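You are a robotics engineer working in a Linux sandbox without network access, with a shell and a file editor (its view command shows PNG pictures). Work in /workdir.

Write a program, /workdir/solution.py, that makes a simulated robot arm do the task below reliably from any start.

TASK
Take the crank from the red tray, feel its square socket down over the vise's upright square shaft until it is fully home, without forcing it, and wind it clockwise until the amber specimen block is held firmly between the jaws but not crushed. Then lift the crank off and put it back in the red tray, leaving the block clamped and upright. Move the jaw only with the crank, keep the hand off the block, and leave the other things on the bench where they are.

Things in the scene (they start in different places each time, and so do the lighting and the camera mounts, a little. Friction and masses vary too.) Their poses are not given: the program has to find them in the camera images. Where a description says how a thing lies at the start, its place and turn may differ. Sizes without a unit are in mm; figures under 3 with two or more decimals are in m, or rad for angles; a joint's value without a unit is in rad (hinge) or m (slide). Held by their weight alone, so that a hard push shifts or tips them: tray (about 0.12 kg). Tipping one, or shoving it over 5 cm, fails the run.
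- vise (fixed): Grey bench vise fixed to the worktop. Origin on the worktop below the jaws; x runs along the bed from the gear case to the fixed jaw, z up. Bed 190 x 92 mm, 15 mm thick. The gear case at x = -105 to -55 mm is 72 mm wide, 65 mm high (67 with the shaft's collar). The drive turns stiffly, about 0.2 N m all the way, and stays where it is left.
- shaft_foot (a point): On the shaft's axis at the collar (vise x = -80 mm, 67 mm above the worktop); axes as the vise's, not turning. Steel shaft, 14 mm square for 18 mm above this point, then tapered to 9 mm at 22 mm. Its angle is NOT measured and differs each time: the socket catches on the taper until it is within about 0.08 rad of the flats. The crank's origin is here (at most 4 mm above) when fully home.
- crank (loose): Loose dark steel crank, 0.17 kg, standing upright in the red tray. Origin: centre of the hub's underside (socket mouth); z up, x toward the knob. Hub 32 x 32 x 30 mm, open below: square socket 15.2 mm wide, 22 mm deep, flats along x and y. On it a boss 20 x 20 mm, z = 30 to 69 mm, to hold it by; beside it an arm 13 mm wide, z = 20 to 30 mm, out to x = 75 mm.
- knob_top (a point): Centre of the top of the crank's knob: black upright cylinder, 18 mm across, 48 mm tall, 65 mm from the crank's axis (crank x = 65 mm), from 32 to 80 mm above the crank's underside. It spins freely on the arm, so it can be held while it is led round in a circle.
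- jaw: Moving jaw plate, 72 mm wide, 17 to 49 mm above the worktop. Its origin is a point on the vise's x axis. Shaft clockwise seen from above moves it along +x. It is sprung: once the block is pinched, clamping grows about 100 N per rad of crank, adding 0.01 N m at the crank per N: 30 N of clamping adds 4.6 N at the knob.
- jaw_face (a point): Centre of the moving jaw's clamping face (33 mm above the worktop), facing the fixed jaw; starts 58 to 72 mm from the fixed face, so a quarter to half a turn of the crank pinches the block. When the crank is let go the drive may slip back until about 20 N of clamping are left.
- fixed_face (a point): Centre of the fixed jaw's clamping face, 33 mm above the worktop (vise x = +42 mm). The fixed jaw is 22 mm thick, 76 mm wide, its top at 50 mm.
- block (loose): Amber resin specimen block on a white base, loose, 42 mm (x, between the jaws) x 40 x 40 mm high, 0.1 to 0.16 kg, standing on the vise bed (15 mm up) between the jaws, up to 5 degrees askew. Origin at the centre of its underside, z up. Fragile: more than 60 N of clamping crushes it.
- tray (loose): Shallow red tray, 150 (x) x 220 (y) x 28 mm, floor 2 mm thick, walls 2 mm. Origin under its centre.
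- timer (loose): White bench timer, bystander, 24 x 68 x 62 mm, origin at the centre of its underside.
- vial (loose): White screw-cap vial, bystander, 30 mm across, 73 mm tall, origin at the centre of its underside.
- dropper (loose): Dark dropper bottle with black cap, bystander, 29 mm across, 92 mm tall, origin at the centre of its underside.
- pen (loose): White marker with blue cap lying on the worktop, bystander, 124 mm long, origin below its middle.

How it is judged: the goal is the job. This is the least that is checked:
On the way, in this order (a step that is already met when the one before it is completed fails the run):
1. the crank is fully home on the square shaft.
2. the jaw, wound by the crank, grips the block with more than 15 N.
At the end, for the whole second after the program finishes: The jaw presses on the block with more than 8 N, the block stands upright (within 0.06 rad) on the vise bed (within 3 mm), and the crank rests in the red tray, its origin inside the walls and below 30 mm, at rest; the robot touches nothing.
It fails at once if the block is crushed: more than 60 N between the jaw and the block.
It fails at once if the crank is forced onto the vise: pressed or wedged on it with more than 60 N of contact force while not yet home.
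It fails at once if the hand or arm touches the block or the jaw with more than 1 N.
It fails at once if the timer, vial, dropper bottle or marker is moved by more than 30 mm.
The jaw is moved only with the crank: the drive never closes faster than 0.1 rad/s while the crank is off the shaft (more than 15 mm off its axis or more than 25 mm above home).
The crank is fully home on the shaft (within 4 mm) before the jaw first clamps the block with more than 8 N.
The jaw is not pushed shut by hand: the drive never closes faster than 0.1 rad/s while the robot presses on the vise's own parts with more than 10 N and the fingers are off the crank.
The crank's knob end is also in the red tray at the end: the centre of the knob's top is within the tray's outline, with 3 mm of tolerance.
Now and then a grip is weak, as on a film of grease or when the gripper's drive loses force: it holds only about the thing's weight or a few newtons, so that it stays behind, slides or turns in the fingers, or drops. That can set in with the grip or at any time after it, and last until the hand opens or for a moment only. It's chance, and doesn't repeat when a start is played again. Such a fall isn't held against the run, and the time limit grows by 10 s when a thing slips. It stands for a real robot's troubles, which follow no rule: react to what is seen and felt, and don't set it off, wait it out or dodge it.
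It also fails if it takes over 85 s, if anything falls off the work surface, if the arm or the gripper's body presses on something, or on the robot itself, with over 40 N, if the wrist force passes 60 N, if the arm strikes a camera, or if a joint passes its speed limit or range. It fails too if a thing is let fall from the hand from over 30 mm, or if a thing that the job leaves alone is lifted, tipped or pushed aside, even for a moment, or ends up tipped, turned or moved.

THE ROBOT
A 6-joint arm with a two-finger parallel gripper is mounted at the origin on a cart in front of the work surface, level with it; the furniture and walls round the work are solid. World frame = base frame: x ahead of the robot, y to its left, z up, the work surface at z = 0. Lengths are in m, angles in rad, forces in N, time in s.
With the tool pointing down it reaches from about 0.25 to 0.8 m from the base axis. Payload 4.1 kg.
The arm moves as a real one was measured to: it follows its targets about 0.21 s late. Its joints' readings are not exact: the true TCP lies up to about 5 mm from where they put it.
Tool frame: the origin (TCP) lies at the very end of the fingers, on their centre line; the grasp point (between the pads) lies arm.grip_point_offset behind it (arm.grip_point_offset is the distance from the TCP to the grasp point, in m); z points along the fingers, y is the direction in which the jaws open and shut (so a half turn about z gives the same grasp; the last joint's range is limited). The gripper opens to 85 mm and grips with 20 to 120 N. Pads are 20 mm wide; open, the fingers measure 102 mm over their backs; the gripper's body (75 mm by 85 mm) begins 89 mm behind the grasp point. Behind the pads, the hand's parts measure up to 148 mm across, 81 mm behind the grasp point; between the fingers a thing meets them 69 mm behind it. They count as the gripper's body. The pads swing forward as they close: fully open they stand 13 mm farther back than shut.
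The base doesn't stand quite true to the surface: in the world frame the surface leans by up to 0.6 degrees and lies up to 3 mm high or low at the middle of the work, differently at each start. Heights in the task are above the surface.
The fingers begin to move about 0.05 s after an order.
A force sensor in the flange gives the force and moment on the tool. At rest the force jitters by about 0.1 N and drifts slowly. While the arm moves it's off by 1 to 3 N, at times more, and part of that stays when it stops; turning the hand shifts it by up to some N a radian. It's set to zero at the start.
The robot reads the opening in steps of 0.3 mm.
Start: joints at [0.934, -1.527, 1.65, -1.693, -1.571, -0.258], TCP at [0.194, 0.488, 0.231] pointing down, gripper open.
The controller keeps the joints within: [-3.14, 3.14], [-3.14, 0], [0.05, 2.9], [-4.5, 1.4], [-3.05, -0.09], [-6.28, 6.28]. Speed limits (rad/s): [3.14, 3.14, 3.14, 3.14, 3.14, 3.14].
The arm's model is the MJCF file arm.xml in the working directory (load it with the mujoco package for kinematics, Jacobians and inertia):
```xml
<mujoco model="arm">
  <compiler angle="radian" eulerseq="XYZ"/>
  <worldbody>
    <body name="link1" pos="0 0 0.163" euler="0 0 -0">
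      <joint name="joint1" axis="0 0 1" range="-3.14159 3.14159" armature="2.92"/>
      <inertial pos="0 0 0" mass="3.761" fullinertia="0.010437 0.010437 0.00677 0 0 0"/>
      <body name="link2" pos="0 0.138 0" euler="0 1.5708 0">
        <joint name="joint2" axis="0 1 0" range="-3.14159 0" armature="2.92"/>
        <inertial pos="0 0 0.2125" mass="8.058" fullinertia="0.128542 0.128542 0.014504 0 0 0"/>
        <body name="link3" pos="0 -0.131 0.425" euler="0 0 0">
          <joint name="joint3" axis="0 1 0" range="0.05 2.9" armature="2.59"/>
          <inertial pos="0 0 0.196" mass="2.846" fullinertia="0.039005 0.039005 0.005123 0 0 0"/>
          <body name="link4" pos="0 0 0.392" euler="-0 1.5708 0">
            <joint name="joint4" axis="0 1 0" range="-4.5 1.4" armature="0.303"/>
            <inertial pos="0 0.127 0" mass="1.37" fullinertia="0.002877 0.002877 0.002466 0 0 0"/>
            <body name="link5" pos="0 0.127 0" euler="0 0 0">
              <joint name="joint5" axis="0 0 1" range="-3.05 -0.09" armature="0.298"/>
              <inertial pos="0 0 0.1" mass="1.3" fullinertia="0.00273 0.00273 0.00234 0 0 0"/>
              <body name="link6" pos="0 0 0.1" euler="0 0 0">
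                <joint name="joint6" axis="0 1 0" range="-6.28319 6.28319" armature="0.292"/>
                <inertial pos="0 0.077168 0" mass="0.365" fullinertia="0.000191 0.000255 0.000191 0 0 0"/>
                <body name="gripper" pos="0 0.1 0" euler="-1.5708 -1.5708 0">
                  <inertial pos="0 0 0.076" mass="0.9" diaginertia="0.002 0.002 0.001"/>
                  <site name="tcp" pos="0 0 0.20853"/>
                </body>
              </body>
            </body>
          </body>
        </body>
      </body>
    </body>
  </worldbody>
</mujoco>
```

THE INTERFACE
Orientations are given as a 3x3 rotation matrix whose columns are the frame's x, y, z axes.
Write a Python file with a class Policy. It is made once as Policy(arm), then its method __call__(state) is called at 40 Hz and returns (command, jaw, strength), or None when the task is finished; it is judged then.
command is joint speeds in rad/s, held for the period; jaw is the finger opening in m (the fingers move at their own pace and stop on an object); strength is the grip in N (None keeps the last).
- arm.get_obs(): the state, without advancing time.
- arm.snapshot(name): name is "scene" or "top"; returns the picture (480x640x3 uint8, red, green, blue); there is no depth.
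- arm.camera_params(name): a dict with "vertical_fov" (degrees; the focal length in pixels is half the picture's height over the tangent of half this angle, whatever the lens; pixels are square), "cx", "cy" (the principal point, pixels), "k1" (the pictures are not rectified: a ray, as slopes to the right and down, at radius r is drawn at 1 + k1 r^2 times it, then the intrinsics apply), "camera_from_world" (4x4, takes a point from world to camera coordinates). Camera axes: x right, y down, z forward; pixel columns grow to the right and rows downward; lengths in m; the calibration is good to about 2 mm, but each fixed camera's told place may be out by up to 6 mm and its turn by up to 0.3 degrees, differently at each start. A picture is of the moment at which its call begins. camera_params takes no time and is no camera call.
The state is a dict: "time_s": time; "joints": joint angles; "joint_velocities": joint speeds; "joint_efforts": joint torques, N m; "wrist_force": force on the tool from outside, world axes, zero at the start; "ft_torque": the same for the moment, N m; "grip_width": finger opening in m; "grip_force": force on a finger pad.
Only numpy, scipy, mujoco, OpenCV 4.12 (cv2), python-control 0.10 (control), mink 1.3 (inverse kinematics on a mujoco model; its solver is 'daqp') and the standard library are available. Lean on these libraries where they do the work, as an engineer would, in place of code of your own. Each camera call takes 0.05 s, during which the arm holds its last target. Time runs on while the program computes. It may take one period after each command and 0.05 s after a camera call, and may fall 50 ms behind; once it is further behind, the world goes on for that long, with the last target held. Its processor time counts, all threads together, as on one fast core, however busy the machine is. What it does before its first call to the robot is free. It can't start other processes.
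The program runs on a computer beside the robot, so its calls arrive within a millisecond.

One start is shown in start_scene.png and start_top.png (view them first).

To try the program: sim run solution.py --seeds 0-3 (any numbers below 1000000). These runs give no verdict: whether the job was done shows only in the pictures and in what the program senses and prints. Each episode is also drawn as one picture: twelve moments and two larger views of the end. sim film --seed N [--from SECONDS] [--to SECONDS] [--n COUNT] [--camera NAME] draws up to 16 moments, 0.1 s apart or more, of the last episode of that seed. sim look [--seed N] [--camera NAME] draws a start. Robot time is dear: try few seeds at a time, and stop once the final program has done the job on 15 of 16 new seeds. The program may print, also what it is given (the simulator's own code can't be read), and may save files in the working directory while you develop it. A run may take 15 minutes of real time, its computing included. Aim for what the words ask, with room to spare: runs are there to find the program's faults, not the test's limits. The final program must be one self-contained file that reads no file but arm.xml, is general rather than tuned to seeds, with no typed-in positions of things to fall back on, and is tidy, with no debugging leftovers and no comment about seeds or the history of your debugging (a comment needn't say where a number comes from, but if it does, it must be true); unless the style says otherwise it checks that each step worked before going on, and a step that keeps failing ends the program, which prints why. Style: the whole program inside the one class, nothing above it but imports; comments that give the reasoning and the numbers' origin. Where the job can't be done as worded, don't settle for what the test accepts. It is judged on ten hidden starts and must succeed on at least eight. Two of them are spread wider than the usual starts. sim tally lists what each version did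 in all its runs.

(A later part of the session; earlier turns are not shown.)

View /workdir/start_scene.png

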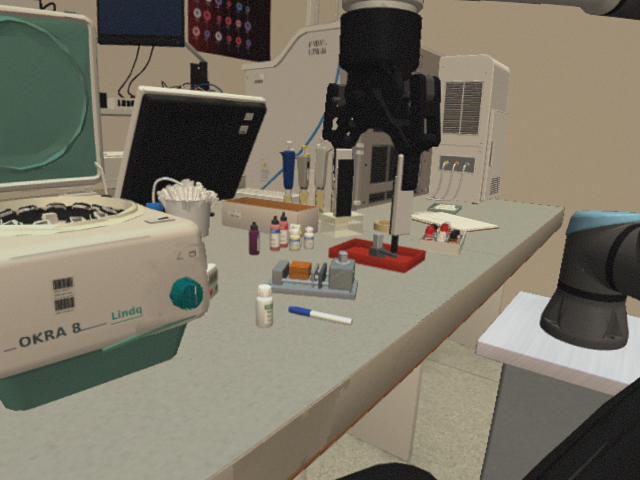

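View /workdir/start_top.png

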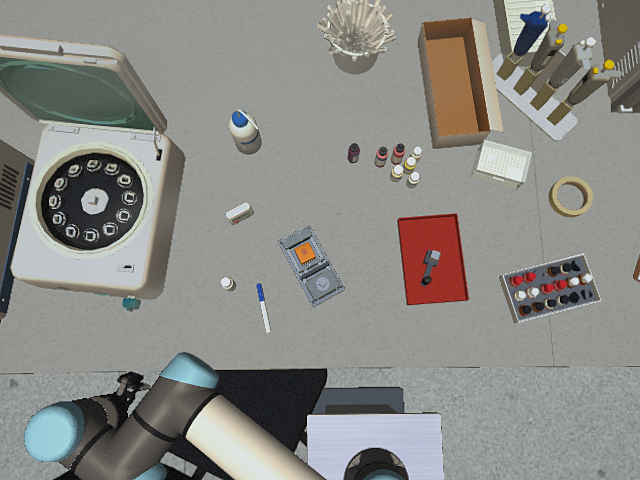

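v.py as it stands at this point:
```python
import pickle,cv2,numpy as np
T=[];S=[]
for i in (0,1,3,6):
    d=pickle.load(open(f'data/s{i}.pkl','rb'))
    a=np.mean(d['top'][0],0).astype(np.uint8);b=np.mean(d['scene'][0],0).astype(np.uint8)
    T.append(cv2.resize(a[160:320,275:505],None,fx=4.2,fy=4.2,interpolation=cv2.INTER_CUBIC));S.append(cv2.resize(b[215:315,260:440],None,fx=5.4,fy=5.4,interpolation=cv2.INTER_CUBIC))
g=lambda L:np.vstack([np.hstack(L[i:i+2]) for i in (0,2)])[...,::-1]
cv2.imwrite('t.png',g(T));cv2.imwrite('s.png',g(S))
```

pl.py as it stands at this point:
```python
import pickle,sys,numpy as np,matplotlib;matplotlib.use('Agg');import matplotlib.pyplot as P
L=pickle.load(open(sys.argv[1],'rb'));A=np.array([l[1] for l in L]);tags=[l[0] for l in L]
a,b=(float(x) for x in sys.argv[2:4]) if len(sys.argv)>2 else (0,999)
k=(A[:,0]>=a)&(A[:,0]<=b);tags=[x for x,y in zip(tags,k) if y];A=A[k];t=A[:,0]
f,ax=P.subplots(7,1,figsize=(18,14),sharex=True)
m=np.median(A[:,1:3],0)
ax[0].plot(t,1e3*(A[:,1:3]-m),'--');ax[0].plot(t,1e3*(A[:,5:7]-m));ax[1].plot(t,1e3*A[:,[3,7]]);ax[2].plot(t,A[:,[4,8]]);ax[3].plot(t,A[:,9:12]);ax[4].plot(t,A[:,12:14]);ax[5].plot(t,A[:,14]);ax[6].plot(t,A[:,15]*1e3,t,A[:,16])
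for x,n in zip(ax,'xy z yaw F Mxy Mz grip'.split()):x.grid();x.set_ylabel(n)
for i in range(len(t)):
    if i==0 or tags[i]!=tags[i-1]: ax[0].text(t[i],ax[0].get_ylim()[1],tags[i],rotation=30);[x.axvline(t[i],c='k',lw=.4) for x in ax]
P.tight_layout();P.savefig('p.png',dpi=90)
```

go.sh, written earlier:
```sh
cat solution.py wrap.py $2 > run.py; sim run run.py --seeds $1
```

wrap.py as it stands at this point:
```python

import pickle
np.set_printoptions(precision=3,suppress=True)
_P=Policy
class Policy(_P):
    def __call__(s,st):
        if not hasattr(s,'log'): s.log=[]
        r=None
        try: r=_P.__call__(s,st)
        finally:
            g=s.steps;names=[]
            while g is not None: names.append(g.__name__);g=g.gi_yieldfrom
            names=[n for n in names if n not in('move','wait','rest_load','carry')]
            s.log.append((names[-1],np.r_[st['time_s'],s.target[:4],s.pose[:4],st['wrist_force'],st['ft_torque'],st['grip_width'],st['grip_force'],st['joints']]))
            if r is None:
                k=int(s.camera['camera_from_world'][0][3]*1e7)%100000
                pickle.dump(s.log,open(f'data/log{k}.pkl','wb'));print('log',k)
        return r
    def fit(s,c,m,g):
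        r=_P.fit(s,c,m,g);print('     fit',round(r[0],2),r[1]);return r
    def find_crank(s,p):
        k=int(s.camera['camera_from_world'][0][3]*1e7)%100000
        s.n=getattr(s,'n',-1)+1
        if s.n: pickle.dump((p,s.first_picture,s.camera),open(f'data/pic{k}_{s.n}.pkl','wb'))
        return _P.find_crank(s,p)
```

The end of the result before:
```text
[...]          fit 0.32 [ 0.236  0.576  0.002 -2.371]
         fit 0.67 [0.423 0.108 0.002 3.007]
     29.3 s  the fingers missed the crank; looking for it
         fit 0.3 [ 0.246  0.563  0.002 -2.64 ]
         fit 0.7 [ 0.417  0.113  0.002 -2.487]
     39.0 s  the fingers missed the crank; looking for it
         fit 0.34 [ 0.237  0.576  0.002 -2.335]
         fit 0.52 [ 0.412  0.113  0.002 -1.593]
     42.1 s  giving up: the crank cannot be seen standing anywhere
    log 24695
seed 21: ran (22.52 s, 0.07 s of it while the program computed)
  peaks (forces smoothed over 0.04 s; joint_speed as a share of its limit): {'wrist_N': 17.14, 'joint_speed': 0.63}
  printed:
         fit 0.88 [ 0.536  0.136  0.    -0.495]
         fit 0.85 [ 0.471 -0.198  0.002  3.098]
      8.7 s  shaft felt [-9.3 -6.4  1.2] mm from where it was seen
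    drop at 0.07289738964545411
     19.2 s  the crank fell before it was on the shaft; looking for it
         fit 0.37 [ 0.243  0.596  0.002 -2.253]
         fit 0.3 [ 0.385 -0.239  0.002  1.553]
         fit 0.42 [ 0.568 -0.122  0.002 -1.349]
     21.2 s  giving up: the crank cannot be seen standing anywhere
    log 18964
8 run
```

```bash
cd /workdir; cat > v.py <<'E'
import pickle,cv2,numpy as np,sys
T=[]
for k in sys.argv[1:]:
    p=pickle.load(open(f'data/pic{k}.pkl','rb'))[0]
    a=cv2.resize(p[190:370,270:510],None,fx=2,fy=2,interpolation=cv2.INTER_CUBIC);cv2.putText(a,k,(5,20),0,.6,(255,255,0),2);T.append(a)
while len(T)%4:T.append(T[0]*0)
cv2.imwrite('t.png',np.vstack([np.hstack(T[i:i+4]) for i in range(0,len(T),4)])[...,::-1])
E
python v.py 85943_1 92458_1 92458_2 94618_1 57596_1 24695_1 24695_3 18964_1; ls data; sim film --seed 19 --from 24 --to 45 --n 12
```

View /workdir/t.png

```text
e1.pkl
log.pkl
log10667.pkl
log15490.pkl
log18964.pkl
log21227.pkl
log22881.pkl
log24695.pkl
log38888.pkl
log48048.pkl
log57596.pkl
log62812.pkl
log65731.pkl
log68514.pkl
log84977.pkl
log85943.pkl
log86778.pkl
log91209.pkl
log92458.pkl
log94618.pkl
log95273.pkl
log99489.pkl
pic18964_1.pkl
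pic24695_1.pkl
pic24695_2.pkl
pic24695_3.pkl
pic57596_1.pkl
pic66984_1.pkl
pic66984_2.pkl
pic66984_3.pkl
pic85943_1.pkl
pic92458_1.pkl
pic92458_2.pkl
pic92458_3.pkl
pic93120_1.pkl
pic93120_2.pkl
pic94618_1.pkl
s0.pkl
s1.pkl
s2.pkl
s3.pkl
s4.pkl
s5.pkl
s6.pkl
s7.pkl
picture: /workdir/pics/part_0_19.png
```

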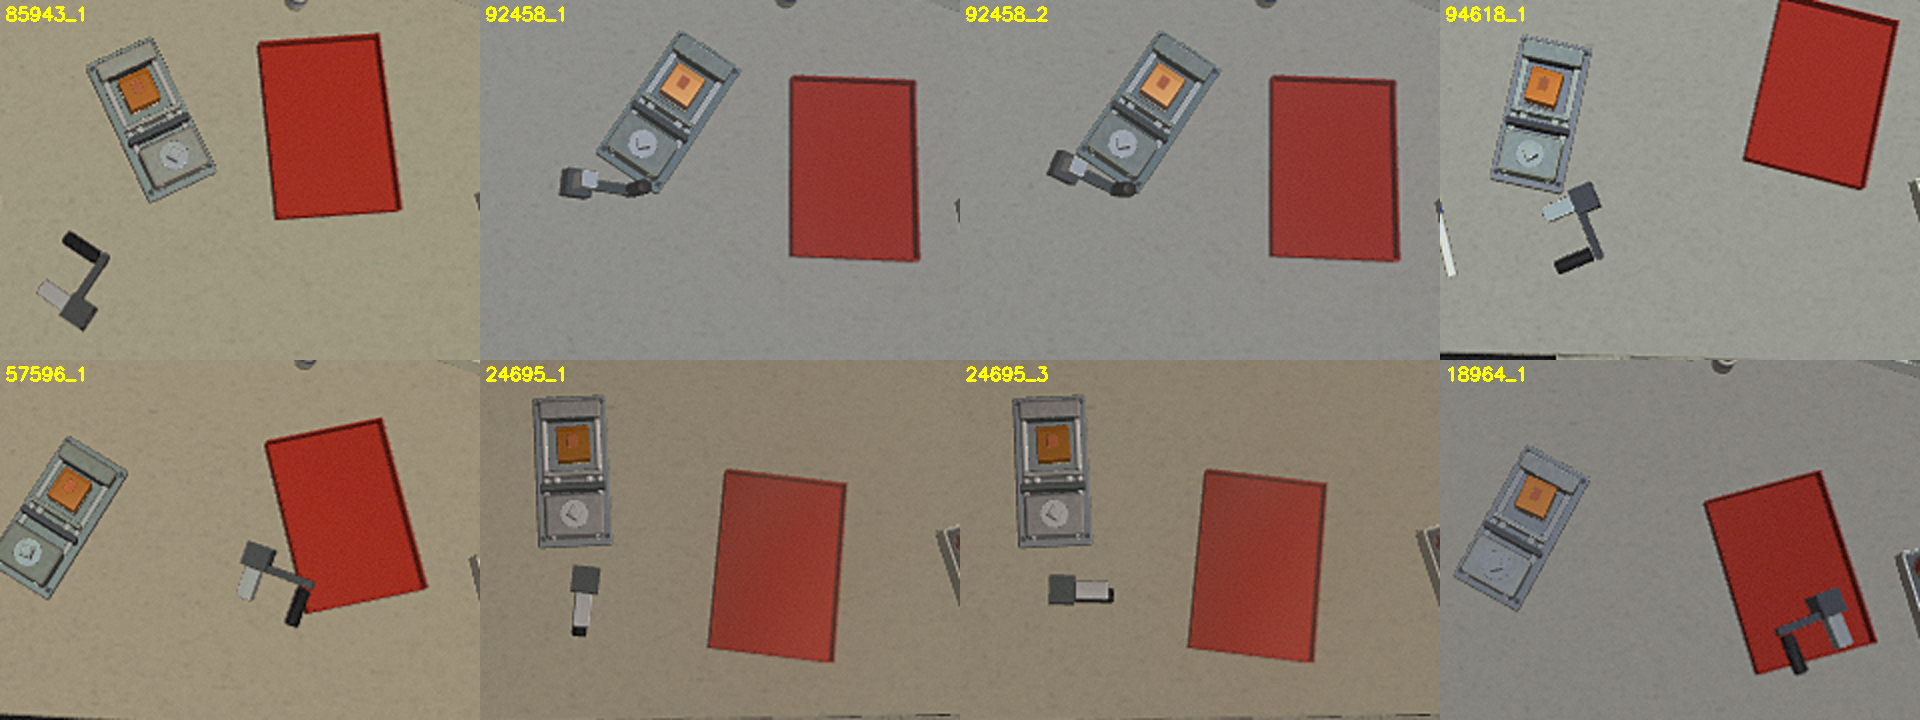

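```bash
cd /workdir; sed -i 's/if r is None:$/if r is None or len(s.log)%200==0:/; s/;print(.log.,k)/;len(s.log)==200 and print("log",k)/' wrap.py; sh go.sh 17-19 | grep -v drawn; python v.py 66984_1 66984_2 66984_3 93120_1 93120_2;  python pl.py data/log66984.pkl 14 50
```

View /workdir/t.png

View /workdir/p.png

```text
seed 17: ran (48.74 s, 0.12 s of it while the program computed)
  peaks (forces smoothed over 0.04 s; joint_speed as a share of its limit): {'wrist_N': 19.94, 'joint_speed': 0.63}
  printed:
         fit 0.89 [ 0.514  0.023  0.    -0.163]
         fit 0.85 [ 0.497 -0.199  0.002  2.901]
    log 93120
     10.2 s  shaft felt [ 1.1 -5.8 -0.9] mm from where it was seen
     30.1 s  the crank is home
     35.1 s  wound 3.06 rad, clamping about 33 N
         fit 0.3 [ 0.235  0.593  0.002 -2.305]
         fit 0.86 [ 0.52  -0.225  0.002  2.865]
         fit 0.36 [ 0.478  0.03   0.002 -0.204]
         fit 0.28 [0.468 0.012 0.067 1.195]
     47.3 s  done: the block is clamped and the crank is seen in the tray
seed 18: ran (46.38 s, 0.1 s of it while the program computed)
  peaks (forces smoothed over 0.04 s; joint_speed as a share of its limit): {'wrist_N': 18.01, 'joint_speed': 0.65}
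  printed:
         fit 0.92 [ 0.522  0.185  0.    -0.503]
         fit 0.83 [ 0.512 -0.148  0.002 -2.723]
    log 57596
      9.1 s  shaft felt [-5.1 -6.  -0.3] mm from where it was seen
     29.6 s  the crank is home
     33.2 s  wound 2.07 rad, clamping about 33 N
         fit 0.39 [ 0.254  0.596  0.002 -1.91 ]
         fit 0.42 [ 0.51   0.221  0.002 -1.939]
         fit 0.09 [ 0.442  0.214  0.067 -0.948]
         fit 0.83 [ 0.555 -0.147  0.002 -2.92 ]
     45.0 s  done: the block is clamped and the crank is seen in the tray
seed 19: ran (47.31 s, 0.11 s of it while the program computed)
  peaks (forces smoothed over 0.04 s; joint_speed as a share of its limit): {'wrist_N': 18.53, 'joint_speed': 0.63}
  printed:
         fit 0.92 [ 0.508  0.181  0.    -0.53 ]
         fit 0.83 [ 0.554 -0.17   0.002  2.958]
    log 66984
      8.9 s  shaft felt [-6.4 -8.3 -1.6] mm from where it was seen
     29.2 s  the crank is home
     34.1 s  wound 2.96 rad, clamping about 33 N
         fit 0.27 [ 0.252  0.595  0.002 -2.387]
         fit 0.42 [ 0.49   0.222  0.002 -1.845]
         fit 0.22 [ 0.478  0.179  0.067 -1.653]
         fit 0.81 [ 0.515 -0.167  0.002 -0.047]
     45.9 s  done: the block is clamped and the crank is seen in the tray
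3 run
```

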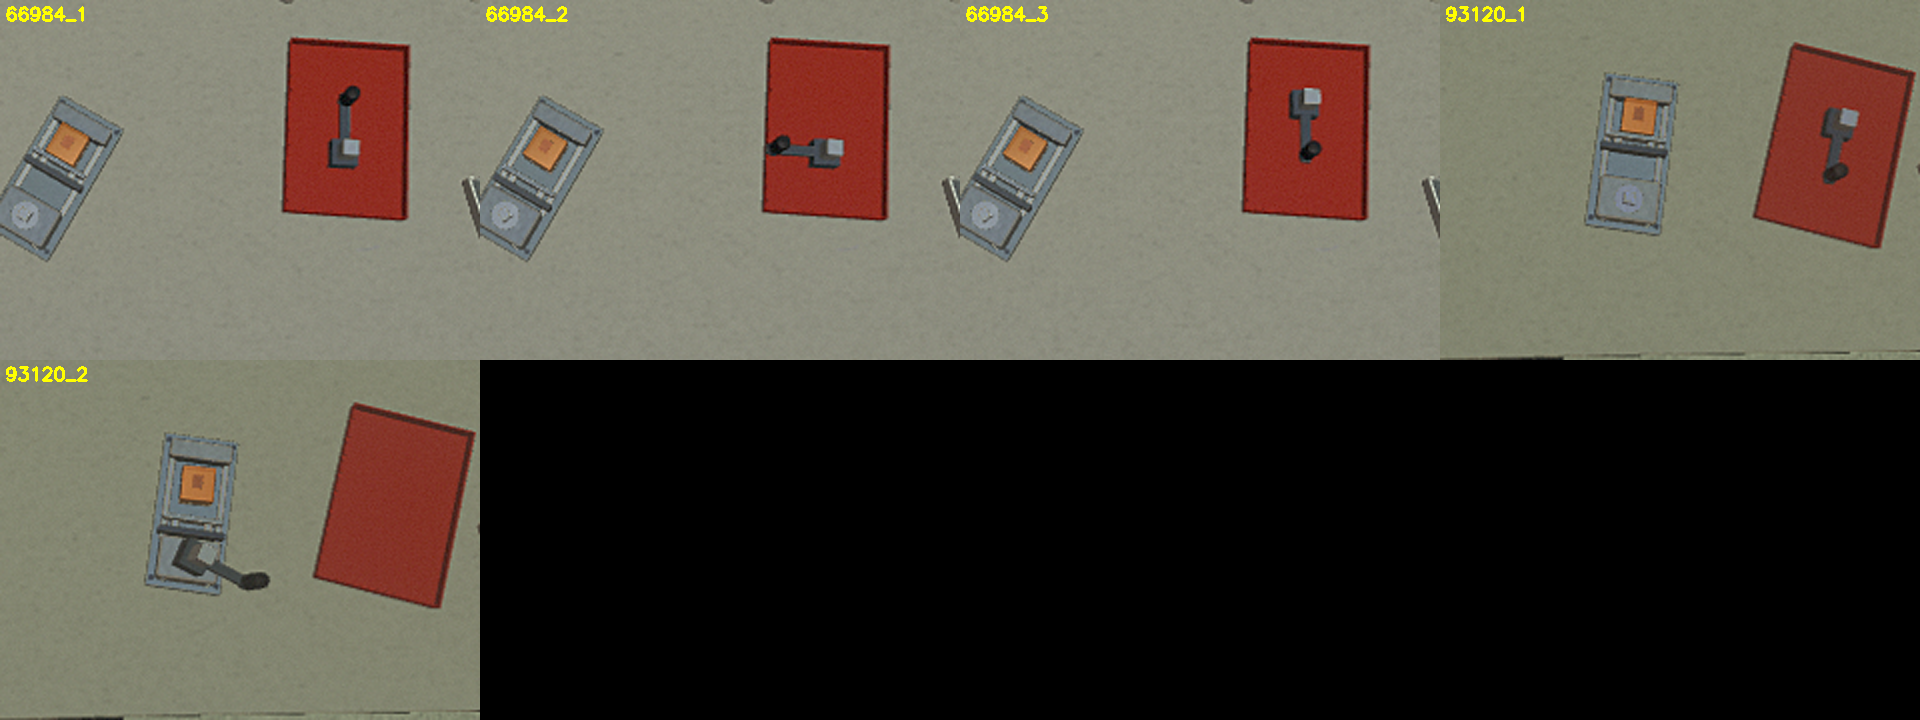

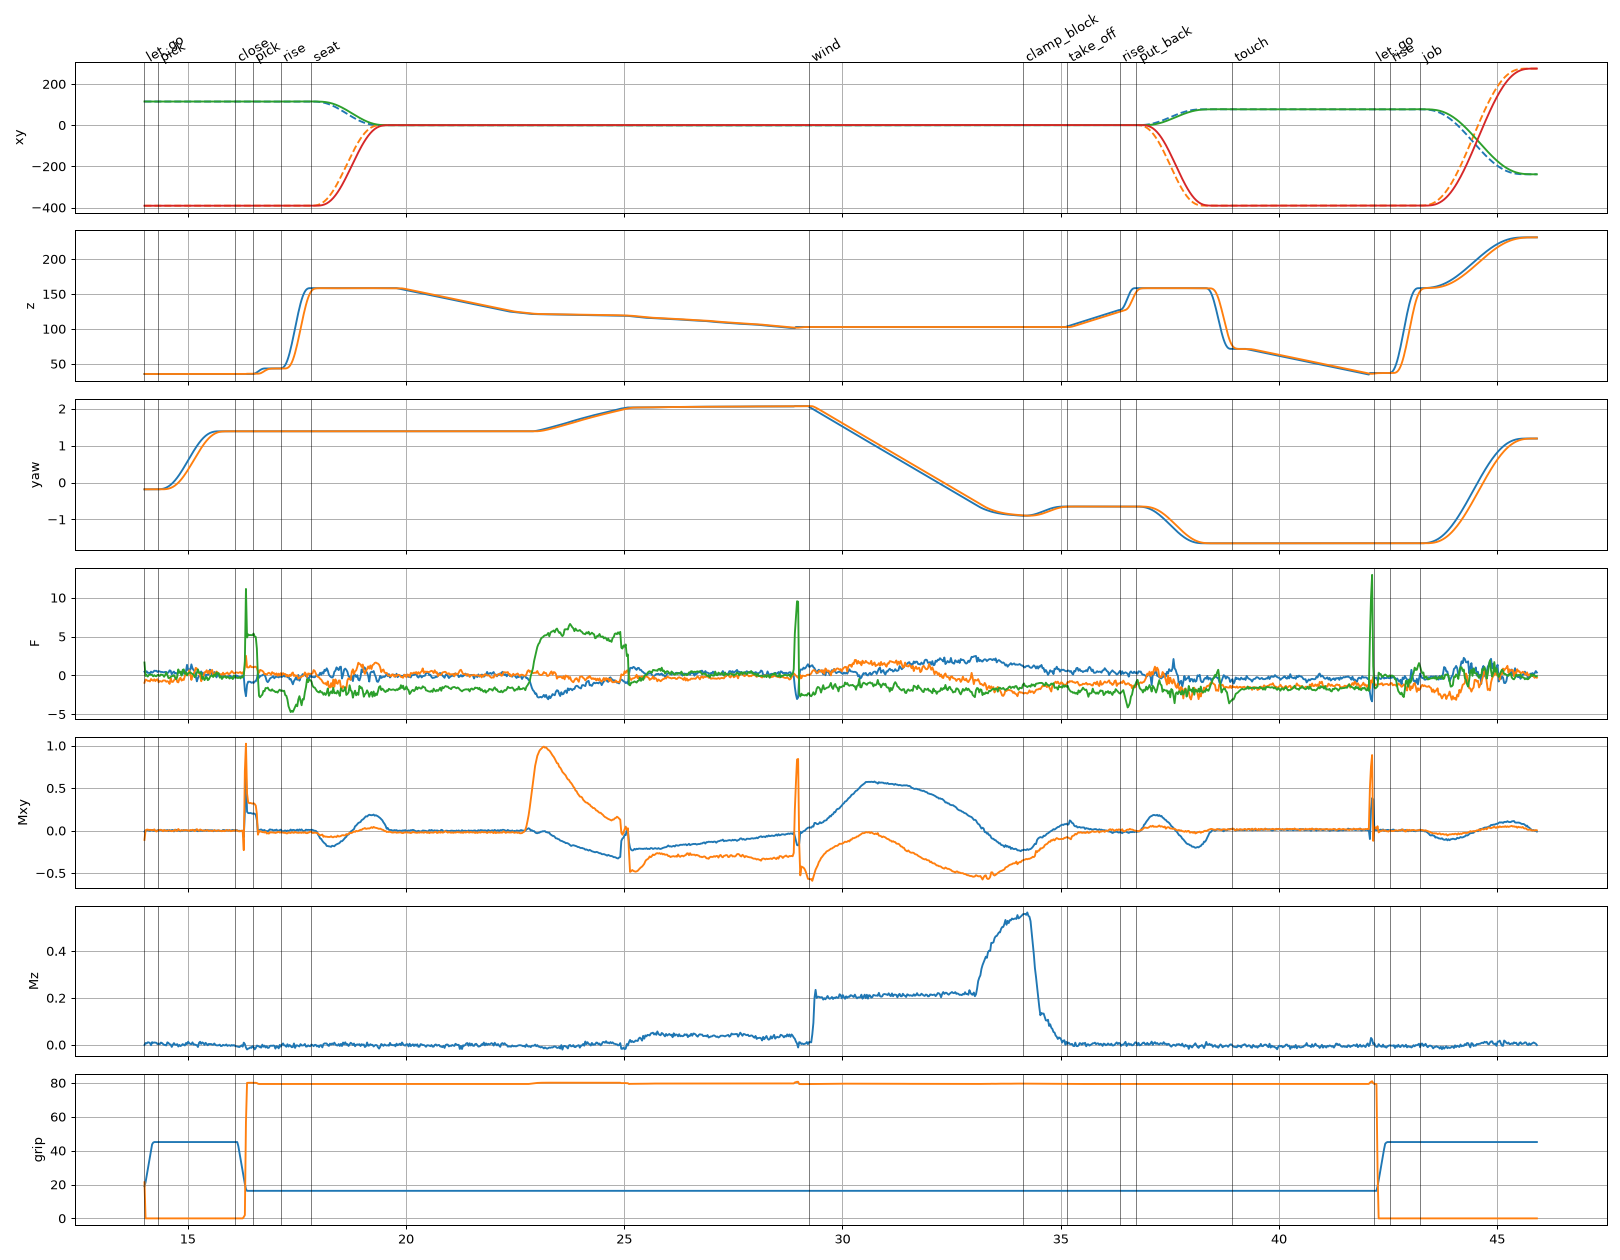

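```bash
cd /workdir; cat > seattest.py <<'E'
_Q=Policy
class Policy(_Q):
    def job(s):
        s.first_picture=s.arm.snapshot("top");s.vise=s.find_vise(s.first_picture);s.tray=s.find_tray(s.first_picture);crank=s.find_crank(s.first_picture)
        yield from s.feel_vise()
        yield from s.pick(crank+s.offset)
        foot=s.shaft_foot.copy()
        for yaw,d in ((3.096,(0,0)),(2.8,(.0013,0)),(2.5,(-.0013,0)),(3.1,(0,.0013)),(2.1,(0,-.0013))):
            s.shaft_foot=foot+np.r_[d,0]
            yield from s.move(np.r_[s.target[:3],yaw]);t=s.time
            ok=yield from s.seat();print(yaw,d,ok,round(s.time-t,1),s.pose[3]-yaw,1e3*(s.pose[:2]-foot[:2]))
            yield from s.take_off();yield from s.rise()
            if s.time>68:break
        yield from s.put_back()
E
sh go.sh 19 seattest.py | grep -v drawn; python pl.py data/log66984.pkl 19 80
```

View /workdir/p.png

```text
seed 19: ran (77.87 s, 0.07 s of it while the program computed)
  peaks (forces smoothed over 0.04 s; joint_speed as a share of its limit): {'wrist_N': 18.53, 'joint_speed': 0.64}
  printed:
         fit 0.92 [ 0.508  0.181  0.    -0.53 ]
         fit 0.83 [ 0.554 -0.17   0.002  2.958]
    log 66984
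      8.9 s  shaft felt [-6.4 -8.3 -1.6] mm from where it was seen
     30.9 s  the crank is home
    3.096 (0, 0) True 11.5 0.5489796736485131 [ 0.145 -0.373]
     44.0 s  the crank is home
    2.8 (0.0013, 0) True 10.8 0.8519156678643842 [ 0.149 -0.398]
     57.2 s  the crank is home
    2.5 (-0.0013, 0) True 10.5 1.1502356695597395 [ 0.131 -0.375]
     69.1 s  the crank is home
    3.1 (0, 0.0013) True 9.8 0.5426156736197534 [ 0.18  -0.321]
1 run
```

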